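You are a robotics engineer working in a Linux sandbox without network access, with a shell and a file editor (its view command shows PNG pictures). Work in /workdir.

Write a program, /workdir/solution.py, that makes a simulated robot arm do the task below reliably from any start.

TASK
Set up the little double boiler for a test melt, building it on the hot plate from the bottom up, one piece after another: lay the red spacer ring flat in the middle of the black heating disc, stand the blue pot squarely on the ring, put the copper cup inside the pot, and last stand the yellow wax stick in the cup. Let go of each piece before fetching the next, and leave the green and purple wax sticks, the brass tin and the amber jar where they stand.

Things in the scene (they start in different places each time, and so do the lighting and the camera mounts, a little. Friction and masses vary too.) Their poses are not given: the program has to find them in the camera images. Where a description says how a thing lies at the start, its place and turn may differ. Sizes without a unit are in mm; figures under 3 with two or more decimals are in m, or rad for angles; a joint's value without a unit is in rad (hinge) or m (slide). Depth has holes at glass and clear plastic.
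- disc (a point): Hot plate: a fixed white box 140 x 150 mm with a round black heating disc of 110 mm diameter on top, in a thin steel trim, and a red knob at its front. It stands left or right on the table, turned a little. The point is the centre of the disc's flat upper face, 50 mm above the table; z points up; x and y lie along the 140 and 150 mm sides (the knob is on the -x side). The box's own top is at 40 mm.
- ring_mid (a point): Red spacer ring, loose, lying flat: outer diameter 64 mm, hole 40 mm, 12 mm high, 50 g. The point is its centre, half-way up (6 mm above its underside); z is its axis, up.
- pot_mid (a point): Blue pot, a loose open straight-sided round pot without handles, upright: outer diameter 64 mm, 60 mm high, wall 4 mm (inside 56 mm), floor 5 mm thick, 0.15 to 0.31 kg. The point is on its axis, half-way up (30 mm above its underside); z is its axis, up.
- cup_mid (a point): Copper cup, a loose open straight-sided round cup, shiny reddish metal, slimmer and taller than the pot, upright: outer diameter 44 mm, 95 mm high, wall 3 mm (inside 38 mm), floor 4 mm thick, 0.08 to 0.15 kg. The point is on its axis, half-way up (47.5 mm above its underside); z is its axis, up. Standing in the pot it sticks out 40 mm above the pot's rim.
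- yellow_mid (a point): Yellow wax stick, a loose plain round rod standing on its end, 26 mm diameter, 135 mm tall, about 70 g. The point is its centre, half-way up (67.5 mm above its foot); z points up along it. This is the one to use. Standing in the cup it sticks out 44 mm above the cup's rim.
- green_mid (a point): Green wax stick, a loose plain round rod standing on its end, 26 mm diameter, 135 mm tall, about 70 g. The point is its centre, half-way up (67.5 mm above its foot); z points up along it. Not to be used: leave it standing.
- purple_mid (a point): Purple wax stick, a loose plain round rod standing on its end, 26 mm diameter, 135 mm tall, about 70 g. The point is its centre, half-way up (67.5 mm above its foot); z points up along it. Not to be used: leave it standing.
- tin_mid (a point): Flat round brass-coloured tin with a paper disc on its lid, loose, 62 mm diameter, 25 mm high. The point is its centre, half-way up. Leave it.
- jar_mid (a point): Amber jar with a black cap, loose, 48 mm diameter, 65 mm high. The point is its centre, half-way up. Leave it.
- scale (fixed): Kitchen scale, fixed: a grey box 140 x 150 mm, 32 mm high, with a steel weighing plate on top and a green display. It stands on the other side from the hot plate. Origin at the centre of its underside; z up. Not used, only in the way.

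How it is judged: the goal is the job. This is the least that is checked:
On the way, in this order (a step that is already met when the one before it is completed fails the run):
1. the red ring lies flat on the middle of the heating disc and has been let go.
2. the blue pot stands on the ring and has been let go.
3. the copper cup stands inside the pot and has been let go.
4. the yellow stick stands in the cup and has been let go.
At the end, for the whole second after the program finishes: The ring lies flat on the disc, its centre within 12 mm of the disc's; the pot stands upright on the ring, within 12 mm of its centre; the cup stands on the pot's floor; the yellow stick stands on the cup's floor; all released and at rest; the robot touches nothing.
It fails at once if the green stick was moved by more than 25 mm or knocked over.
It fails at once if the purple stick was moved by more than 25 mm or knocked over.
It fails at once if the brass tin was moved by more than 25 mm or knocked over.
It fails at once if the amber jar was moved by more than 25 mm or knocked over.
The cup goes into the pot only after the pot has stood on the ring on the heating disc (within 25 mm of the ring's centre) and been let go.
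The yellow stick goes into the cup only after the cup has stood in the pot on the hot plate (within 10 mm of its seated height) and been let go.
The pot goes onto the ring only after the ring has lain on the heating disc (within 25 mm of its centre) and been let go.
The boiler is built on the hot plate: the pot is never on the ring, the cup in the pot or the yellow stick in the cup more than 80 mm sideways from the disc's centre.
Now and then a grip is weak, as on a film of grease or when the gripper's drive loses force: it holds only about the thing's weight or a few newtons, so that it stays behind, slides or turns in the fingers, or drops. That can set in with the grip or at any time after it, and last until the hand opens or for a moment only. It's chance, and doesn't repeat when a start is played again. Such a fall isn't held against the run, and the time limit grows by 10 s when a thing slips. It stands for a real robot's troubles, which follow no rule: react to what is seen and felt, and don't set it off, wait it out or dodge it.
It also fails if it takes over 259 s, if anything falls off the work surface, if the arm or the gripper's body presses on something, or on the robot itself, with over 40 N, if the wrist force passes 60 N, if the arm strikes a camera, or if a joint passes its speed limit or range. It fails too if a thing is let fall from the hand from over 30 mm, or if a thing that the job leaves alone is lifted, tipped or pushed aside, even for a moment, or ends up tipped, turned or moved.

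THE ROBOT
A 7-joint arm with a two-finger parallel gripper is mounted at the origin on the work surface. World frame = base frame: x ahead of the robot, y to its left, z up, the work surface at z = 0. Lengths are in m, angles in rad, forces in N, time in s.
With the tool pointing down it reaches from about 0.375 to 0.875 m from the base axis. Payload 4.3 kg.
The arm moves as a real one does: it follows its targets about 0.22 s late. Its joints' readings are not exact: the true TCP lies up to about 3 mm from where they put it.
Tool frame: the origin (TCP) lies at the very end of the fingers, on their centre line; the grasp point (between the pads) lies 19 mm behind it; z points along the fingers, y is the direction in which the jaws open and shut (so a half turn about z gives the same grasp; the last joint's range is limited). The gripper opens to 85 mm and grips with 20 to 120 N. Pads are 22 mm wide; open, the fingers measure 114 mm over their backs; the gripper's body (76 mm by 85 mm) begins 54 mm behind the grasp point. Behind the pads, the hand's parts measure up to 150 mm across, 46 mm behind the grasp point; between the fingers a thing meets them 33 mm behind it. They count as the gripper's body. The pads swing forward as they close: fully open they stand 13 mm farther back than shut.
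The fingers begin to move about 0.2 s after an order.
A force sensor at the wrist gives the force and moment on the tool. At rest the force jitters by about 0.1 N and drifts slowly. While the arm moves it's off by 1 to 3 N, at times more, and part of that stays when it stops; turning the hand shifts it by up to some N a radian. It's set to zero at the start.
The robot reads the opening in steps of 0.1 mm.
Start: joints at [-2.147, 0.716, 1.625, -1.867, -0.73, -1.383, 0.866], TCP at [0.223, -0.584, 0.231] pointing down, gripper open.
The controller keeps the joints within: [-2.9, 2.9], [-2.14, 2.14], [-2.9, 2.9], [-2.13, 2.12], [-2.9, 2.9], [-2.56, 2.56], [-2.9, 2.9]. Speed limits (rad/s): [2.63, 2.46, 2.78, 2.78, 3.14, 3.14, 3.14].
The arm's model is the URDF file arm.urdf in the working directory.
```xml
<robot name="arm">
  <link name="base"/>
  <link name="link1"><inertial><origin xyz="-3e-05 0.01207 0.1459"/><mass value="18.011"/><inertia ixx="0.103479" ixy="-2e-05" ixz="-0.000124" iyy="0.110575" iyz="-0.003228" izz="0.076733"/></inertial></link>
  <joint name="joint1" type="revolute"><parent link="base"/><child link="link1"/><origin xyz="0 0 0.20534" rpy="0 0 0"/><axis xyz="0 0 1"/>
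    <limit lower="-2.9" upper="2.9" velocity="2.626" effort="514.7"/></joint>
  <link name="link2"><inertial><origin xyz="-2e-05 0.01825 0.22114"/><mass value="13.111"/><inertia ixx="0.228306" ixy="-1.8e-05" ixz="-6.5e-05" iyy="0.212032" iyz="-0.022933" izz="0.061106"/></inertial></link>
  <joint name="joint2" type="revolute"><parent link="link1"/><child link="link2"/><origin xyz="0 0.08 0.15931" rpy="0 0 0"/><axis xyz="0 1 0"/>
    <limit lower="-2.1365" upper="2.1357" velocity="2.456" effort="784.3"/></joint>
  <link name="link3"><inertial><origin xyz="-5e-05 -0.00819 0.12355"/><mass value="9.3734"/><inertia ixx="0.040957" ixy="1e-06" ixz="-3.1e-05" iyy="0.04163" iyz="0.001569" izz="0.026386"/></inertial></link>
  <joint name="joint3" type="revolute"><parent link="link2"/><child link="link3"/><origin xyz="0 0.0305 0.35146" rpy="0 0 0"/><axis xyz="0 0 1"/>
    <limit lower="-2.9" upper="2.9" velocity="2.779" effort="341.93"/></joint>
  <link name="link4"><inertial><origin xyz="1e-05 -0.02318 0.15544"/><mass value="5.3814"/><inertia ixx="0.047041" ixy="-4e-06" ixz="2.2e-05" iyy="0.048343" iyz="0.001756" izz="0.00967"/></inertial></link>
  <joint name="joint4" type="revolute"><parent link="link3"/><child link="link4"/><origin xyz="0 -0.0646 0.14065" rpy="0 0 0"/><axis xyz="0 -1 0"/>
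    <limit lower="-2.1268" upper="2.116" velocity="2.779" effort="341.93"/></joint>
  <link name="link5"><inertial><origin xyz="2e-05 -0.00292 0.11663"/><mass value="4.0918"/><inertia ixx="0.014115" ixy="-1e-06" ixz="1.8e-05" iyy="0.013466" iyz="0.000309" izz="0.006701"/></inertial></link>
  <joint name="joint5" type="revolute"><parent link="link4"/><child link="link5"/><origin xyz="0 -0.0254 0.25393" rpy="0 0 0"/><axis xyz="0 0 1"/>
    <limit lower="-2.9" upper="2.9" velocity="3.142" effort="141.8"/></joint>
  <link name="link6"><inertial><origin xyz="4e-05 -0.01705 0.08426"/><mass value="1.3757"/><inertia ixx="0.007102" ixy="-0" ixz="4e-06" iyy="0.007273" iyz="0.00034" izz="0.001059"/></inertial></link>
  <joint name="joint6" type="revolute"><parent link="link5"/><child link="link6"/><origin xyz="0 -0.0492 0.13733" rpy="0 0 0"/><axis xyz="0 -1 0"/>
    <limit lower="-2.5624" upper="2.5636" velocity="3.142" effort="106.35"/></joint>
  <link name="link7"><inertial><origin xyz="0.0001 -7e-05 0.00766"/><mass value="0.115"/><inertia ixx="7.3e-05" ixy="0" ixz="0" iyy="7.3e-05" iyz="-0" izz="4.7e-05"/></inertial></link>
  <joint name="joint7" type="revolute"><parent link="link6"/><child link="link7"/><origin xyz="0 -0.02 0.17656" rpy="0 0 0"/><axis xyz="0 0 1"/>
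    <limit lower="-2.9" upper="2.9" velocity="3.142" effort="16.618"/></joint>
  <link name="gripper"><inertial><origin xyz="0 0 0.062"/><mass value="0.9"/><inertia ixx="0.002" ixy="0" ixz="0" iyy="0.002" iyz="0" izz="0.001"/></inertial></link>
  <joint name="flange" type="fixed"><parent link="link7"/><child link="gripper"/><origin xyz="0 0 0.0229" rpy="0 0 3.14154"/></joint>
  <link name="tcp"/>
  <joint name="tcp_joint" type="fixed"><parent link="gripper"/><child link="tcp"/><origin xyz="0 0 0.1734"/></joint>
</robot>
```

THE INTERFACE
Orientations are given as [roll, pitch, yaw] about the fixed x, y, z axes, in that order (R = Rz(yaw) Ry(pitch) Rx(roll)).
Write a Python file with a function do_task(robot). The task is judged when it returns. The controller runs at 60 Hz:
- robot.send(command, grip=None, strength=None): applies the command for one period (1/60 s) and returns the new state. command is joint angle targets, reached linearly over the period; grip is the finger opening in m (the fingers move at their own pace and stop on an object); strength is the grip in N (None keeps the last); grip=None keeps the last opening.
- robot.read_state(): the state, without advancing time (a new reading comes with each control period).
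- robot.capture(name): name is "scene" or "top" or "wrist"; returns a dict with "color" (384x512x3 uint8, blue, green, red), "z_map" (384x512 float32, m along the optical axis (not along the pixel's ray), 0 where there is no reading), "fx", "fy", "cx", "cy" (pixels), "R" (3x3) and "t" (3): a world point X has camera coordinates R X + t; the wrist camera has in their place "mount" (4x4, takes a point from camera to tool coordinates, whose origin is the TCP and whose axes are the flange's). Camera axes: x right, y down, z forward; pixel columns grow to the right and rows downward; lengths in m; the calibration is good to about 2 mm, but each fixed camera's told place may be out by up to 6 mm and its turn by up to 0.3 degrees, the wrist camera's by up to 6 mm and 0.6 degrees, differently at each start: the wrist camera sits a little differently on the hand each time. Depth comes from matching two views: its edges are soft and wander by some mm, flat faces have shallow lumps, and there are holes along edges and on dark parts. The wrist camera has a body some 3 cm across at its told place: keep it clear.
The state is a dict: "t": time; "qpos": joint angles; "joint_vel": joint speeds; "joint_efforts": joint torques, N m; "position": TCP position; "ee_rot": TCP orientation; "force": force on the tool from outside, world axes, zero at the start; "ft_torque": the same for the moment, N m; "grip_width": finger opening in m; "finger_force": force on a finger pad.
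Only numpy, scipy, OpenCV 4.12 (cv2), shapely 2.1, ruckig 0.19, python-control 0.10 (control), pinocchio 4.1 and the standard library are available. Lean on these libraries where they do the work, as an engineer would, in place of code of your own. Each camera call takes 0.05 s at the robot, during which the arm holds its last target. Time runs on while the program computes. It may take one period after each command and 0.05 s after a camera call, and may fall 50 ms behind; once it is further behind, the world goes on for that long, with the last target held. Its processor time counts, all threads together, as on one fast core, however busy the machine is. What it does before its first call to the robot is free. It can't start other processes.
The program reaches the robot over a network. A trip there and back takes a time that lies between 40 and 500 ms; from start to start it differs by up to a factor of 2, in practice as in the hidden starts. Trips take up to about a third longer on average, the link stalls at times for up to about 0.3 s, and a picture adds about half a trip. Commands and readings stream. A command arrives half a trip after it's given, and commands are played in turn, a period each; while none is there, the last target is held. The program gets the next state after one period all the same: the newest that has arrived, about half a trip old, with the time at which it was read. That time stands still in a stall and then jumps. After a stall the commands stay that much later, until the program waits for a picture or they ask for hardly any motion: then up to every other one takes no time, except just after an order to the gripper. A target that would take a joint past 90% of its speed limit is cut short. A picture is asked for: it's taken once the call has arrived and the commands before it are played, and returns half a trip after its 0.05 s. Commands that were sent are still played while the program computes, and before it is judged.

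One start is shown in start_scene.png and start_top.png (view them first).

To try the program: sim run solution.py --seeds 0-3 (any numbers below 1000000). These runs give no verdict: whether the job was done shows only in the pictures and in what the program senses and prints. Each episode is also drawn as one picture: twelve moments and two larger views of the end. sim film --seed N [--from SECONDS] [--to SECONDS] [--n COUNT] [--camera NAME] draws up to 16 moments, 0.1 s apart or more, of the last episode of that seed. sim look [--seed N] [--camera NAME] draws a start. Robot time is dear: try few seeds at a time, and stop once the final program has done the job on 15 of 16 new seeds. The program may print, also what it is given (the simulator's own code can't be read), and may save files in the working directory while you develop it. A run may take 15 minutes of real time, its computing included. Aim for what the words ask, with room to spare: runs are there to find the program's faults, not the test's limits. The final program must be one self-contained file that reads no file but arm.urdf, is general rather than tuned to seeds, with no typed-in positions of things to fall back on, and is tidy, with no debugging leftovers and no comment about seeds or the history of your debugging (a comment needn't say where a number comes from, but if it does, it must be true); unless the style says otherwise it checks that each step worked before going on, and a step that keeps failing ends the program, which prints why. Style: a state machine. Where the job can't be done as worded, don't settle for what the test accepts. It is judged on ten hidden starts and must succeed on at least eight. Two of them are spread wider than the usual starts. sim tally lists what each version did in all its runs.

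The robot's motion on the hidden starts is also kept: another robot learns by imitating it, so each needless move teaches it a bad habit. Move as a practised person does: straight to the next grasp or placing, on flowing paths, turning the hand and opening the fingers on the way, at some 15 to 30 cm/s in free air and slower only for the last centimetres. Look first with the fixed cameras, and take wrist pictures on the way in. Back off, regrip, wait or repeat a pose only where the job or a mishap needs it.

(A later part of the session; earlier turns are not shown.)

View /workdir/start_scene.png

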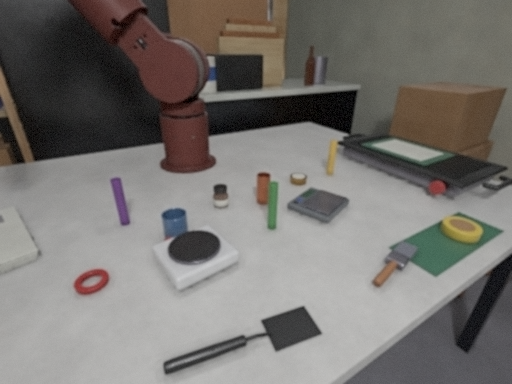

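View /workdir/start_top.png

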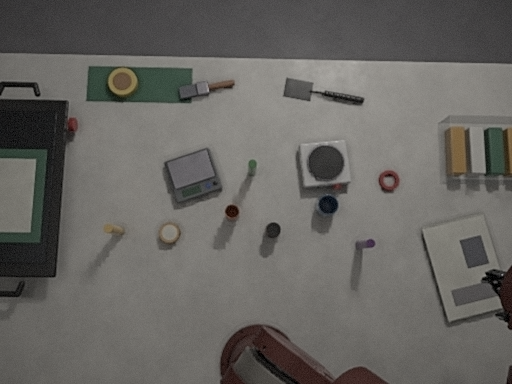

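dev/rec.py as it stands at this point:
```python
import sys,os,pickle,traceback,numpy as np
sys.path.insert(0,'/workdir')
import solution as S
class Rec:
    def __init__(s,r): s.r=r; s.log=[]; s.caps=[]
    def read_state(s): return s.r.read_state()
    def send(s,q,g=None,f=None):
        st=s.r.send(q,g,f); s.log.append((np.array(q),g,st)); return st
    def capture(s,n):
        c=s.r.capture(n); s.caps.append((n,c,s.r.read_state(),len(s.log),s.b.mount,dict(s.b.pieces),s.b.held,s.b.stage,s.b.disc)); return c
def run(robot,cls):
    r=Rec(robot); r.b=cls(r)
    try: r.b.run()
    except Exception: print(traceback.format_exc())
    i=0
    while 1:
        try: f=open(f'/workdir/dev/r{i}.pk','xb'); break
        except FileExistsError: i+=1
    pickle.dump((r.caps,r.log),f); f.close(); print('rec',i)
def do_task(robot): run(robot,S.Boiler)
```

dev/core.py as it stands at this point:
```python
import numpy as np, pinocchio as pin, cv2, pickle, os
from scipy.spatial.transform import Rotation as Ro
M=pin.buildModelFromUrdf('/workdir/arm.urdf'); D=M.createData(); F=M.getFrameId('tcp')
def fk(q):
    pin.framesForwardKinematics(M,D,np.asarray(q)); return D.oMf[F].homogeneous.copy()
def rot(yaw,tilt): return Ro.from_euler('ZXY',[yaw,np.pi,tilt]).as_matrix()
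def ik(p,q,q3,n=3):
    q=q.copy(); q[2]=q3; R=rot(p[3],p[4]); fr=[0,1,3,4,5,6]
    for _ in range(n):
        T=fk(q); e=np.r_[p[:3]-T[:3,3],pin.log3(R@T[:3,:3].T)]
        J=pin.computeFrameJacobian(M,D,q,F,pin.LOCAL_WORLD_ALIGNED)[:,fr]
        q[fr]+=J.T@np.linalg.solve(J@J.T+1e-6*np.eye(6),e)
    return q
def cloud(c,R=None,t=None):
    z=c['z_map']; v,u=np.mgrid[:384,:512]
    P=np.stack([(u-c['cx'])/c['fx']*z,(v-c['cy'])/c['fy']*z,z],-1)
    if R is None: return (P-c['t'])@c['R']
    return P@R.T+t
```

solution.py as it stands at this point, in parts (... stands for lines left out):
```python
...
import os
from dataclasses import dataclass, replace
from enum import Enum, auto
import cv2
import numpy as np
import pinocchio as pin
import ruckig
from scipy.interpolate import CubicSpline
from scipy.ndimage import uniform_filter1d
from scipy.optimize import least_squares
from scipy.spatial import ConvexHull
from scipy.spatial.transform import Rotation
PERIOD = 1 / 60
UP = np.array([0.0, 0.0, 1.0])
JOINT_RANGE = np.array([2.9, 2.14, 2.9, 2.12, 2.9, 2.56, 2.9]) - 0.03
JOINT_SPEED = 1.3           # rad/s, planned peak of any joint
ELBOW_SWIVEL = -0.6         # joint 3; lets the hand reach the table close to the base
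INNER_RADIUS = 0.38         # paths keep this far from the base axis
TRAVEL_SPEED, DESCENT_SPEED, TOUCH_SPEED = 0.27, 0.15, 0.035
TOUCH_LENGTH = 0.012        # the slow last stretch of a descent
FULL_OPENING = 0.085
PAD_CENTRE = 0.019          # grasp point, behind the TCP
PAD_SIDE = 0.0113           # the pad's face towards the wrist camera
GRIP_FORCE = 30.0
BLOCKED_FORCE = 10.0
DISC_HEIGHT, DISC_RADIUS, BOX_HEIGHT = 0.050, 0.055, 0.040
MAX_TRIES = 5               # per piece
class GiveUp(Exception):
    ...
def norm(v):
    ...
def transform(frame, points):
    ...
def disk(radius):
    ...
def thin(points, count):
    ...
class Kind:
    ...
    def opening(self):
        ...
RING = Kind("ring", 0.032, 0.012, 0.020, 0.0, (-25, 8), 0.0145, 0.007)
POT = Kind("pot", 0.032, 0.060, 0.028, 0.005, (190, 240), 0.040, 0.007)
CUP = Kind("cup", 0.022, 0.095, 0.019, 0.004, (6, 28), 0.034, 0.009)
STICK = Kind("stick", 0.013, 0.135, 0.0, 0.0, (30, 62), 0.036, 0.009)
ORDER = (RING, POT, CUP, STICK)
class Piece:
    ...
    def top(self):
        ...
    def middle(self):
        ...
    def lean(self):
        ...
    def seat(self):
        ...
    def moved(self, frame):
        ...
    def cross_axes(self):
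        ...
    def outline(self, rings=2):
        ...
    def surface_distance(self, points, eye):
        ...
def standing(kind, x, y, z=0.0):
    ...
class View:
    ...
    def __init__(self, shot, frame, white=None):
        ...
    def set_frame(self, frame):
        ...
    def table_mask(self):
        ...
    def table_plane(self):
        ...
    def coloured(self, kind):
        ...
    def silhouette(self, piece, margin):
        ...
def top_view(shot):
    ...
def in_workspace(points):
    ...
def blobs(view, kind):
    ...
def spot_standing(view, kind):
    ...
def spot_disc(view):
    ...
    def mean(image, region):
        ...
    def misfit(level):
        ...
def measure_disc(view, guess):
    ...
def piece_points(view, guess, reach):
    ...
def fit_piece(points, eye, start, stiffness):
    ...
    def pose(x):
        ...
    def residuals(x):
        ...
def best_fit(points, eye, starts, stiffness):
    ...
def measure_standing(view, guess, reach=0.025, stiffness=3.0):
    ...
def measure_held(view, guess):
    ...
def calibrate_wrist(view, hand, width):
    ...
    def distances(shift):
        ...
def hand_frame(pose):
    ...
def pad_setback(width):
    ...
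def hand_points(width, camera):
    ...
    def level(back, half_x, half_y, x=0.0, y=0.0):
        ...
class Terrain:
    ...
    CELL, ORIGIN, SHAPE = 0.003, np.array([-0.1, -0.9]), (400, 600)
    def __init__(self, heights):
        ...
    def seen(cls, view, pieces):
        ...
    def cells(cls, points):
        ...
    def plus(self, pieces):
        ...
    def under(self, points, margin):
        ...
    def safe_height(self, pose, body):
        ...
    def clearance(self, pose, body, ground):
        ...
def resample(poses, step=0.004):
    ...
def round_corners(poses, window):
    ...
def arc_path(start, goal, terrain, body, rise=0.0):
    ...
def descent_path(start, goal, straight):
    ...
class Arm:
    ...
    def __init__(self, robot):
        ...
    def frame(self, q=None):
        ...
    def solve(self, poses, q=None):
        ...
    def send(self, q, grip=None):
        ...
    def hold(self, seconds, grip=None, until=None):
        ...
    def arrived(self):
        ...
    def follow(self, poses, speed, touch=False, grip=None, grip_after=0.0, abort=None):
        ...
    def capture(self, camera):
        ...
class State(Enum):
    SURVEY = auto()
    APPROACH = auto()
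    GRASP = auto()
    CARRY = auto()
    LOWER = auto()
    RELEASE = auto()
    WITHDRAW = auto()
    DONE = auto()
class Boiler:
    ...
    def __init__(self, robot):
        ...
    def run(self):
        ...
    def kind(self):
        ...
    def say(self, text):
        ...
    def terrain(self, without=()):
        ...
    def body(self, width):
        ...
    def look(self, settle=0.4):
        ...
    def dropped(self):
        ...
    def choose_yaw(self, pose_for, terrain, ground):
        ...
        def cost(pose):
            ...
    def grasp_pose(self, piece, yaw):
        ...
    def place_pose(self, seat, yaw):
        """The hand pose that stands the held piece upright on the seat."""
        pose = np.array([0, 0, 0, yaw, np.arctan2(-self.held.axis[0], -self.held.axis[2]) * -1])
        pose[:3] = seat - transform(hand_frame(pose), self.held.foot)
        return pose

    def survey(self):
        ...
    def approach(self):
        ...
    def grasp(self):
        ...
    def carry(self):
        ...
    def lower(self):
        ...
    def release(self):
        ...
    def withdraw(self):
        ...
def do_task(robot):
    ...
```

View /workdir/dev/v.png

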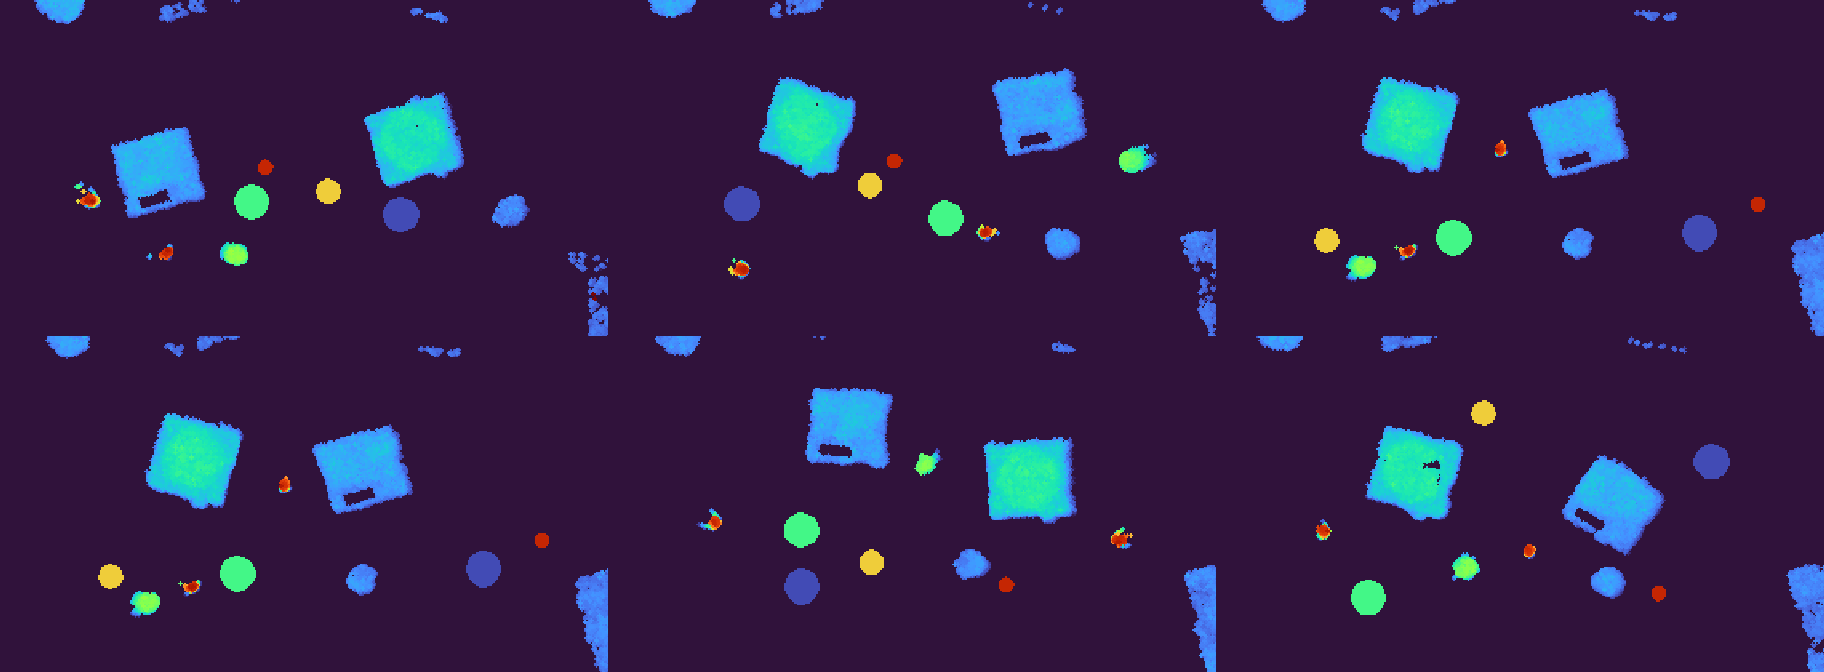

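```bash
cd /workdir; sed -i 's/np.arctan2(-self.held.axis\[0\], -self.held.axis\[2\]) \* -1/np.arctan2(self.held.axis[0], -self.held.axis[2])/' solution.py; time sim run dev/rec.py --seeds 0-1
```

```text
seed 0: ran (58.62 s, 1.71 s of it while the program computed)
  peaks (forces smoothed over 0.04 s; joint_speed as a share of its limit): {'wrist_N': 38.61, 'joint_speed': 0.36}
  printed:
       0.7 s  yaw -1.21 gap 0.03
       7.1 s  ring off [-6.9 -0.7 -0.2] axis [0.001 0.004 1.   ] table [-0.     -0.0003  0.    ]
       9.5 s  yaw -1.21 gap 0.03
      12.3 s  held [ 0.2 -1.5 -2.4] -> [ 0.3 -0.  -2.9] axis [ 0.     0.007 -1.   ]
      12.3 s  seat [617.2 199.   50.9] off [-1.   1.9  0.9]
      14.7 s  force [-0.4 -0.5  0.8] err [0.  0.  0.2]
      16.1 s  placed off [ 0.1 -0.   0.1] axis [-0. -0.  1.] w 0.08505
      16.1 s  yaw -1.34 gap 0.012
      19.4 s  pot off [-6.  -1.7 -0.3] axis [-0.006  0.004  1.   ] table [ 0.0026  0.0013 -0.0002]
      21.9 s  yaw -1.34 gap 0.03
      25.3 s  held [ 0.8 -0.8 20.1] -> [-0.2 -0.1 19.5] axis [ 0.002  0.005 -1.   ]
      25.3 s  seat [616.8 200.2  61.6] off [-0.5  1.2 -1.3]
      27.8 s  force [-5.6  5.2 34.5] err [0.  0.  1.2]
      29.3 s  placed off [-0.3  0.   1.4] axis [ 0. -0.  1.] w 0.08505
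      29.3 s  yaw -0.81 gap 0.012
      32.2 s  cup off [-11.9  -6.1  -1.7] axis [-0.003  0.003  1.   ] table [-0.0004  0.     -0.0014]
      34.5 s  yaw -0.81 gap 0.03
      37.2 s  held [ 0.5  0.1 61.3] -> [-0.5  0.  59.3] axis [-0.003  0.001 -1.   ]
      37.2 s  seat [616.4 201.6  66.8] off [-0.1  1.4 -1.2]
      40.0 s  force [-3.9  0.5 26. ] err [ 0.  -0.2  0.9]
      41.6 s  placed off [ 0.2 -0.6  1.1] axis [-0.005  0.001  1.   ] w 0.066015
      41.6 s  yaw -0.81 gap 0.03
      44.4 s  stick off [-4.7  0.4  0.6] axis [-0.004 -0.003  1.   ] table [0.0021 0.0026 0.0006]
      46.7 s  yaw -0.81 gap 0.03
      49.6 s  held [ 0.1 -0.5 99.2] -> [-0.1 -1.6 99. ] axis [-0.003  0.014 -1.   ]
      49.6 s  seat [615.7 201.9  69.2] off [-0.8  0.9 -2.6]
      53.4 s  force [-2.6  2.4 34. ] err [ 1.2 -0.3  2.3]
      54.8 s  placed off [ 0.3 -0.8  2.7] axis [-0.004  0.001  1.   ] w 0.04806
      56.8 s  the boiler is built
    rec 0
seed 1: ran (55.16 s, 1.5 s of it while the program computed)
  peaks (forces smoothed over 0.04 s; joint_speed as a share of its limit): {'wrist_N': 41.13, 'joint_speed': 0.39}
  printed:
       0.6 s  yaw -0.16 gap 0.03
       5.5 s  ring off [ 3.5 -9.8 -0.2] axis [ 0.001 -0.002  1.   ] table [-0.0004  0.0001 -0.0001]
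       7.8 s  yaw -0.16 gap 0.03
      10.2 s  held [ 0.1  0.  -2.2] -> [ 1.3 -0.  -3.4] axis [-0.004  0.001 -1.   ]
      10.2 s  seat [ 601.9 -213.    51.8] off [  5.9 -11.3   1.8]
      12.5 s  force [-0.1 -0.   0.1] err [ 0.4 -0.2  0.3]
      13.9 s  placed off [ 0.4 -0.1  0.1] axis [-0.003  0.     1.   ] w 0.08505
      13.9 s  yaw -0.16 gap 0.012
      17.3 s  pot off [ 2.8 -8.1  1. ] axis [-0.002 -0.002  1.   ] table [0.003  0.0025 0.0014]
      19.7 s  yaw -0.16 gap 0.03
      23.4 s  held [ 1.5 -0.9 20.1] -> [ 2.5  0.1 19.9] axis [-0.004 -0.002 -1.   ]
      23.4 s  seat [ 601.7 -214.3   62.6] off [-0.7 -1.2 -1.3]
      25.6 s  force [-6.1  3.6 42.9] err [-0.1 -0.1  0.9]
      27.2 s  placed off [-0.8  0.2  1.1] axis [0.001 0.    1.   ] w 0.08505
      27.2 s  yaw -0.16 gap 0.03
      30.0 s  cup off [-0.2 -4.5  0.3] axis [-0.006 -0.003  1.   ] table [0.0004 0.0009 0.0008]
      32.2 s  yaw -0.16 gap 0.03
      35.0 s  held [ 0.4 -0.3 61.4] -> [ 2.   0.3 60.5] axis [-0.001 -0.005 -1.   ]
      35.0 s  seat [ 601.6 -215.1   68.1] off [ 0.8 -1.  -0.6]
      37.6 s  force [-2.2  0.3  9.6] err [ 0.  -0.1  0.4]
      38.9 s  placed off [ 0.6 -0.6 -0.2] axis [-0.008  0.003  1.   ] w 0.066015
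      38.9 s  yaw -0.16 gap 0.03
      42.0 s  stick off [ 7.8 -9.8 -0.1] axis [ 0.001 -0.002  1.   ] table [-0.0008 -0.0001 -0.    ]
      44.2 s  yaw -0.16 gap 0.03
      47.3 s  held [-0.2 -0.2 99.4] -> [  1.7   0.2 100.8] axis [-0.003 -0.003 -1.   ]
      47.3 s  seat [ 605.1 -216.4   73.5] off [ 2.8 -0.7  1.5]
      50.1 s  force [ 0.1 -0.2  0.2] err [ 0.3 -0.2  0.5]
      51.5 s  placed off [-1.   0.1 -0.8] axis [-0.001 -0.003  1.   ] w 0.04806
      53.3 s  the boiler is built
    rec 1
seed 0 drawn, picture: /workdir/pics/film_7_0.png
seed 1 drawn, picture: /workdir/pics/film_7_1.png
2 run

real	2m36.485s
user	0m0.046s
sys	0m0.011s
```

```bash
cd /workdir; cat > dev/v4.py <<'E'
import sys; sys.path.insert(0,'/workdir')
from core import *
import solution as S
caps,log=pickle.load(open(f'dev/r{sys.argv[1]}.pk','rb'))
ims=[c[1]['color'] for c in caps[1:]]
while len(ims)%3: ims.append(ims[0]*0)
cv2.imwrite('dev/v.png',np.vstack([np.hstack(ims[i:i+3]) for i in range(0,len(ims),3)]))
import matplotlib; matplotlib.use('Agg'); import matplotlib.pyplot as pl
t=np.array([l[2]['t'] for l in log]); f,a=pl.subplots(5,1,figsize=(20,13),sharex=True)
P=np.array([l[2]['position'] for l in log]); C=np.array([fk(l[0])[:3,3] for l in log])
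a[0].plot(t,P);a[0].plot(t,C,':');a[1].plot(t,[np.linalg.norm((fk(l[2]['qpos']+1e-3*l[2]['joint_vel'])-fk(l[2]['qpos']))[:3,3])*1e3 for l in log]);a[2].plot(t,[l[2]['force'] for l in log]);a[2].set_ylim(-6,12)
a[3].plot(t,[l[2]['grip_width'] for l in log]);a[4].plot(t,[l[2]['finger_force'] for l in log])
for x in a: x.grid()
pl.tight_layout();pl.savefig('dev/p.png')
E
python3 dev/v4.py 0
```

View /workdir/dev/v.png

View /workdir/dev/p.png

View /workdir/pics/film_7_0.png

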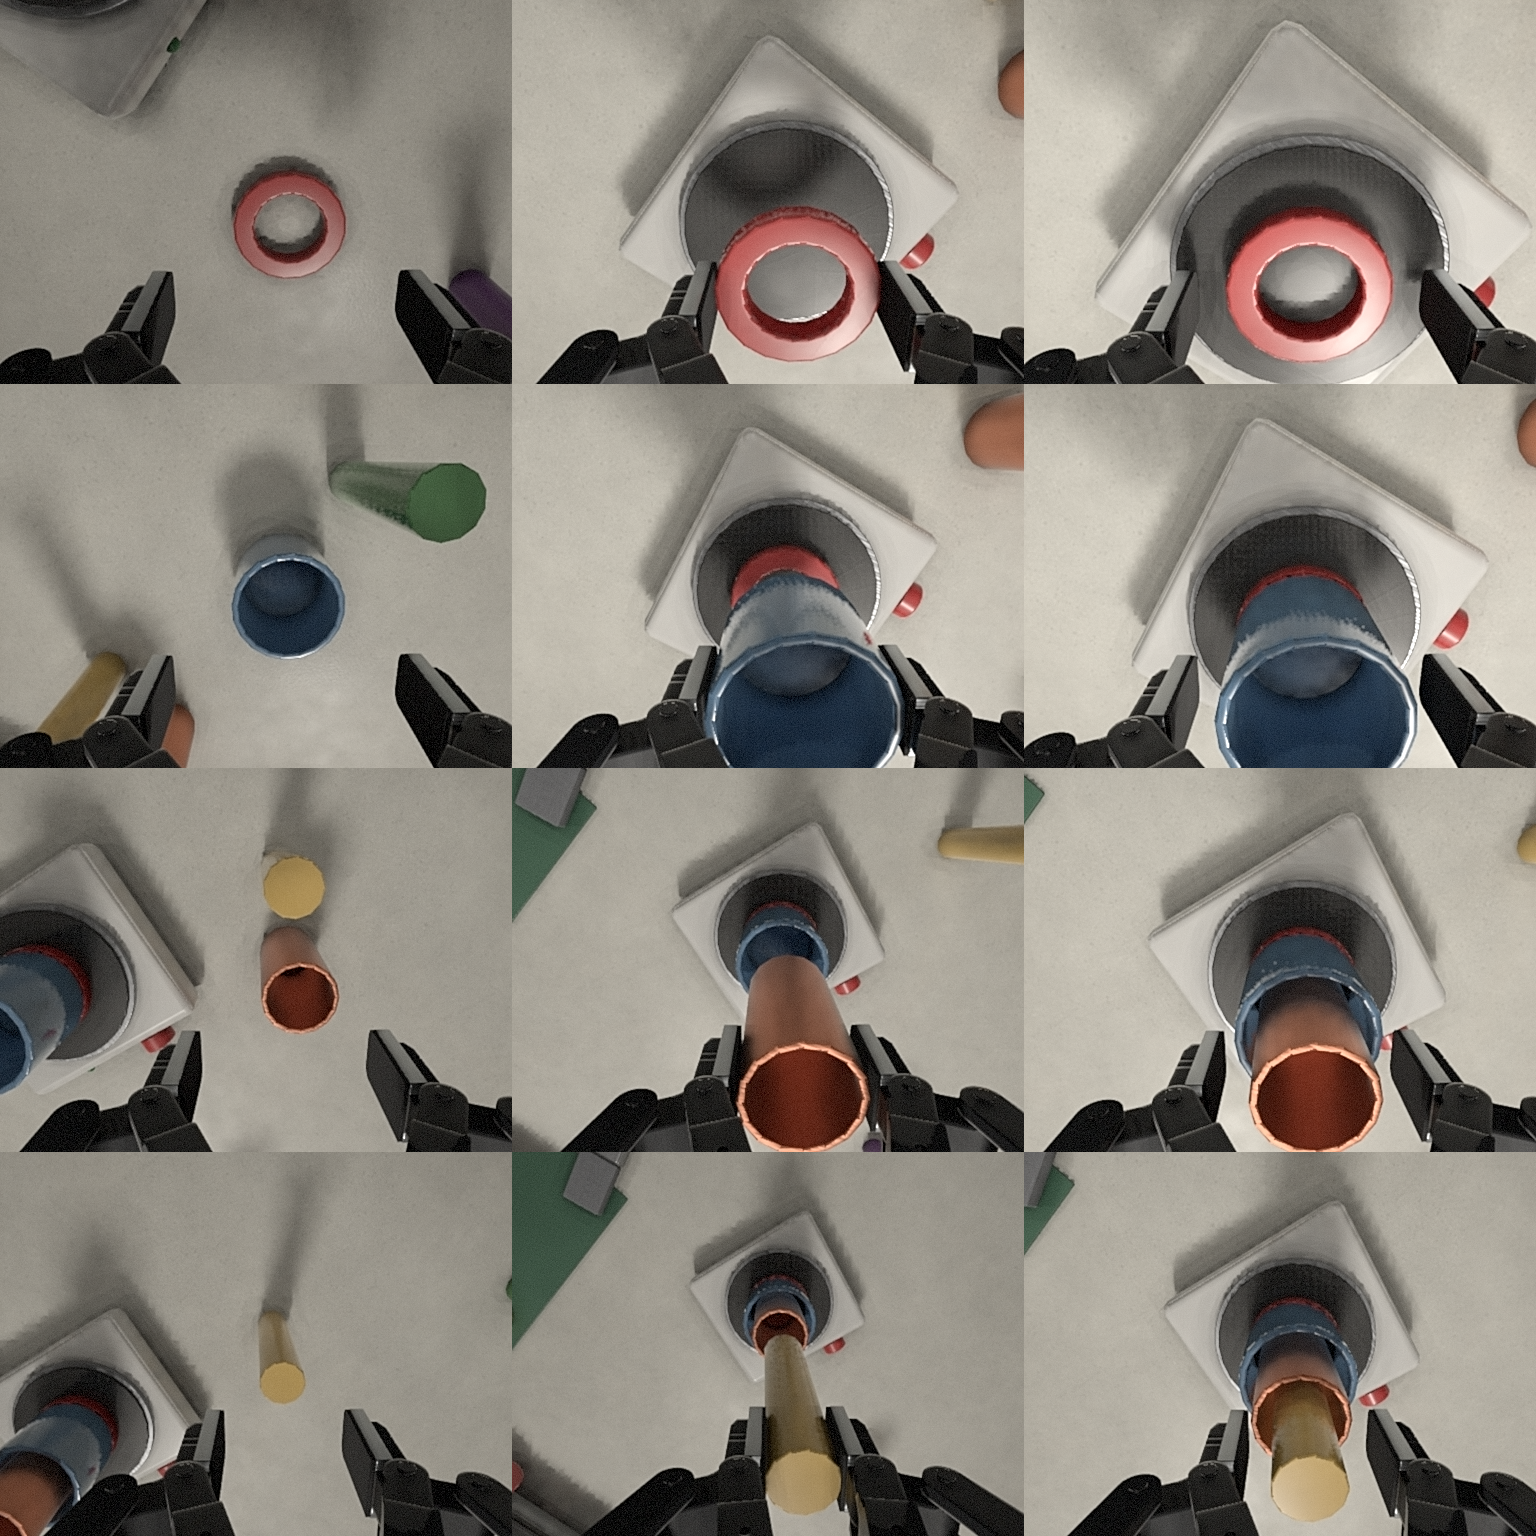

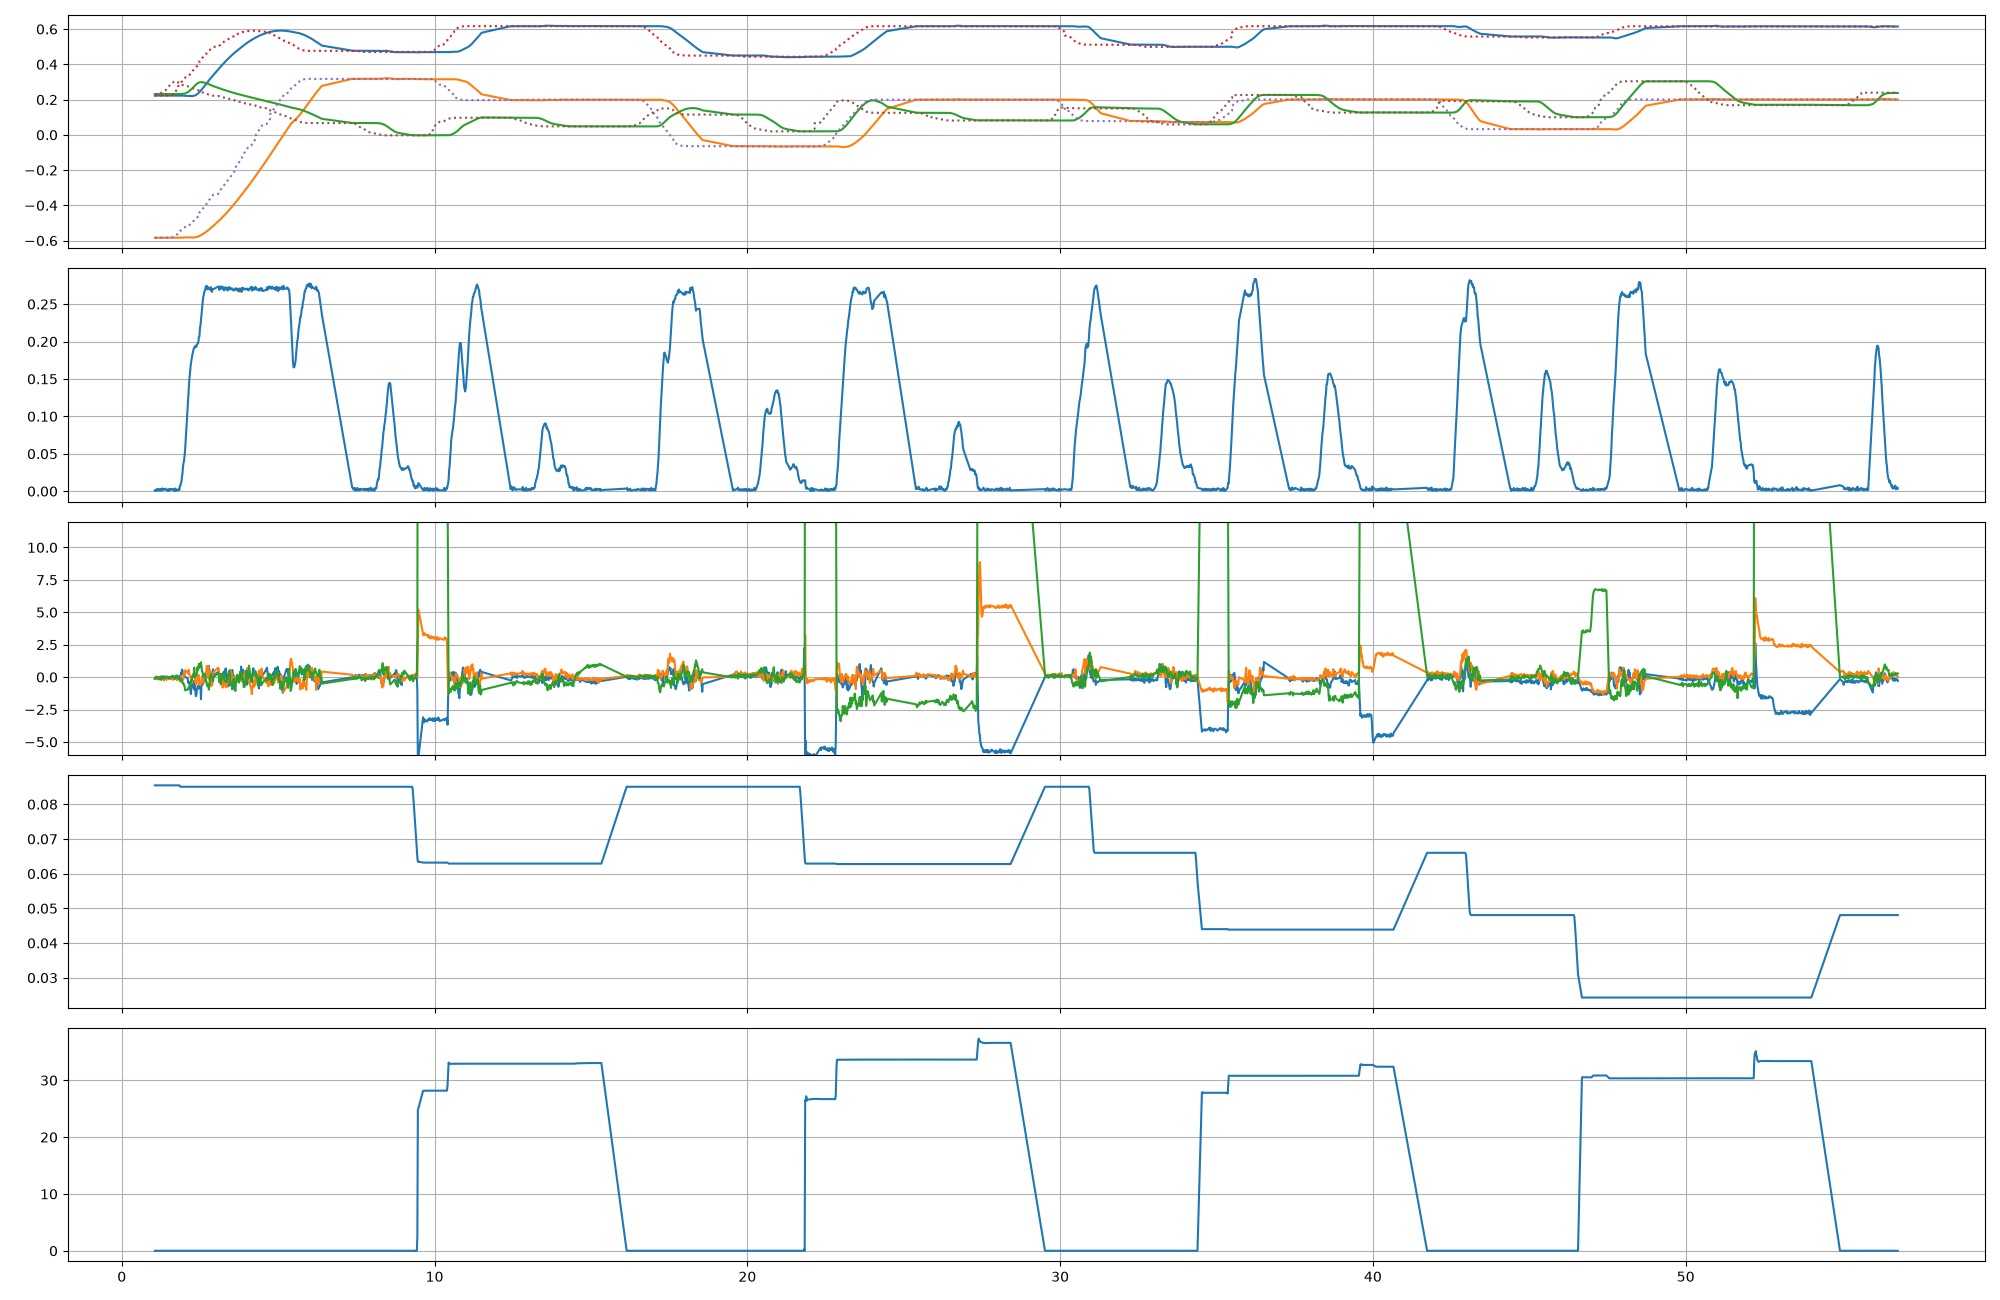

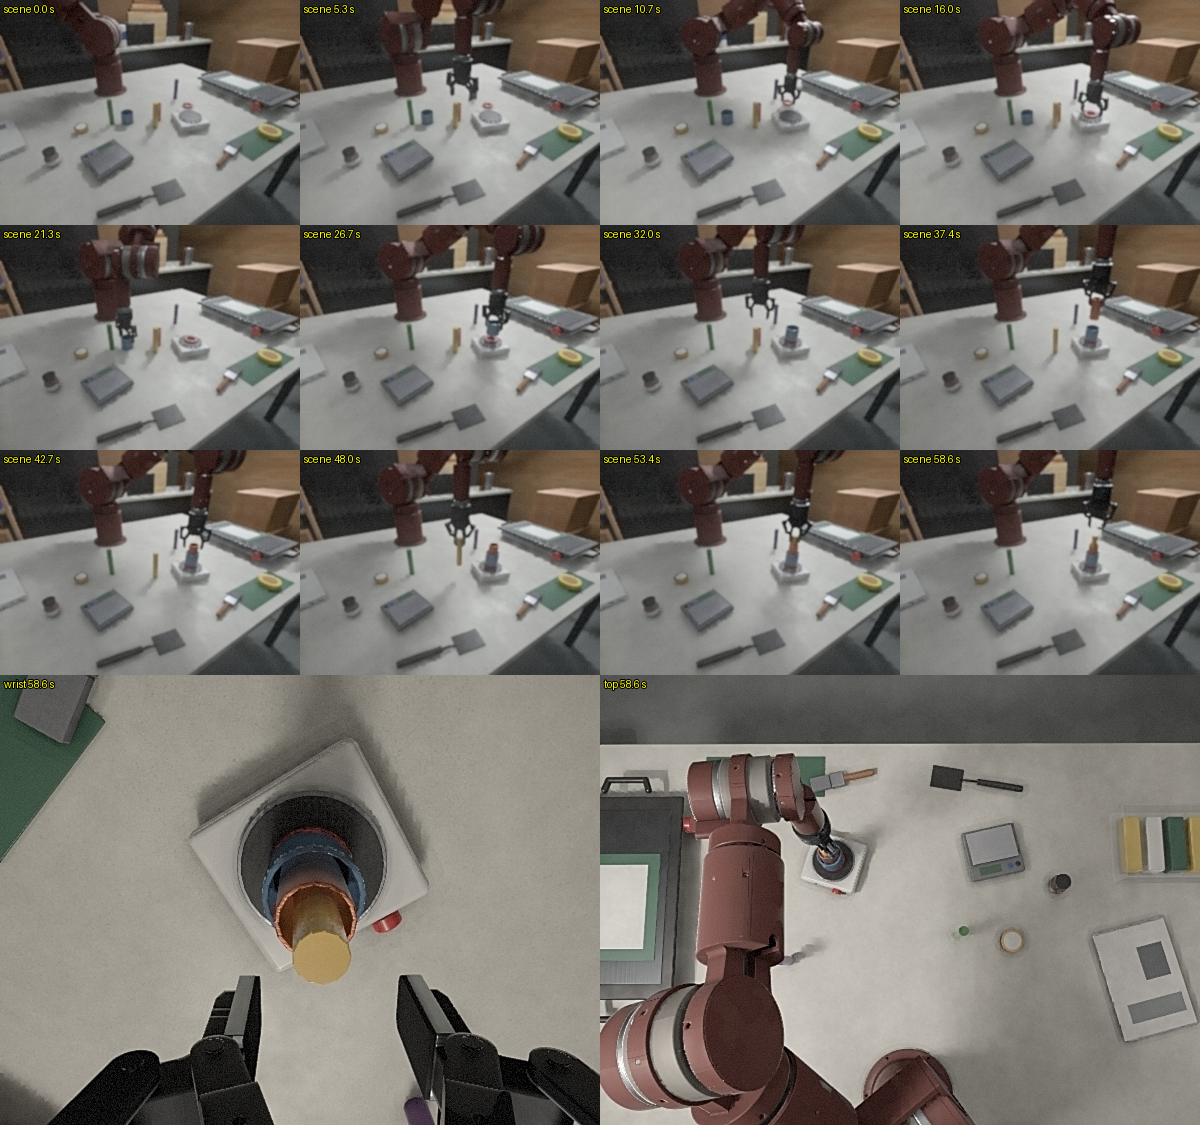

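```bash
cd /workdir; cat > dev/t2.py <<'E'
import sys
from core import *
np.set_printoptions(precision=1,suppress=True,linewidth=200)
for i in (0,1):
  caps,log=pickle.load(open(f'dev/r{i}.pk','rb'))
  ff=np.array([l[2]['finger_force'] for l in log])
  for k in np.where((ff[1:]>1)&(ff[:-1]<=1))[0]:
    print()
    for j in (-14,-8,-4,0,1,2,4,8,20,45):
        s=log[k+j][2]; print(j,round(s['t'],2),s['position']*1e3,s['force'],round(s['grip_width']*1e3,1),round(s['finger_force'],1))
E
python3 dev/t2.py
```

```text
Traceback (most recent call last):
  File "/workdir/dev/t2.py", line 5, in <module>
    caps,log=pickle.load(open(f'dev/r{i}.pk','rb'))
             ~~~~~~~~~~~^^^^^^^^^^^^^^^^^^^^^^^^^^^
ModuleNotFoundError: No module named 'solution'
```

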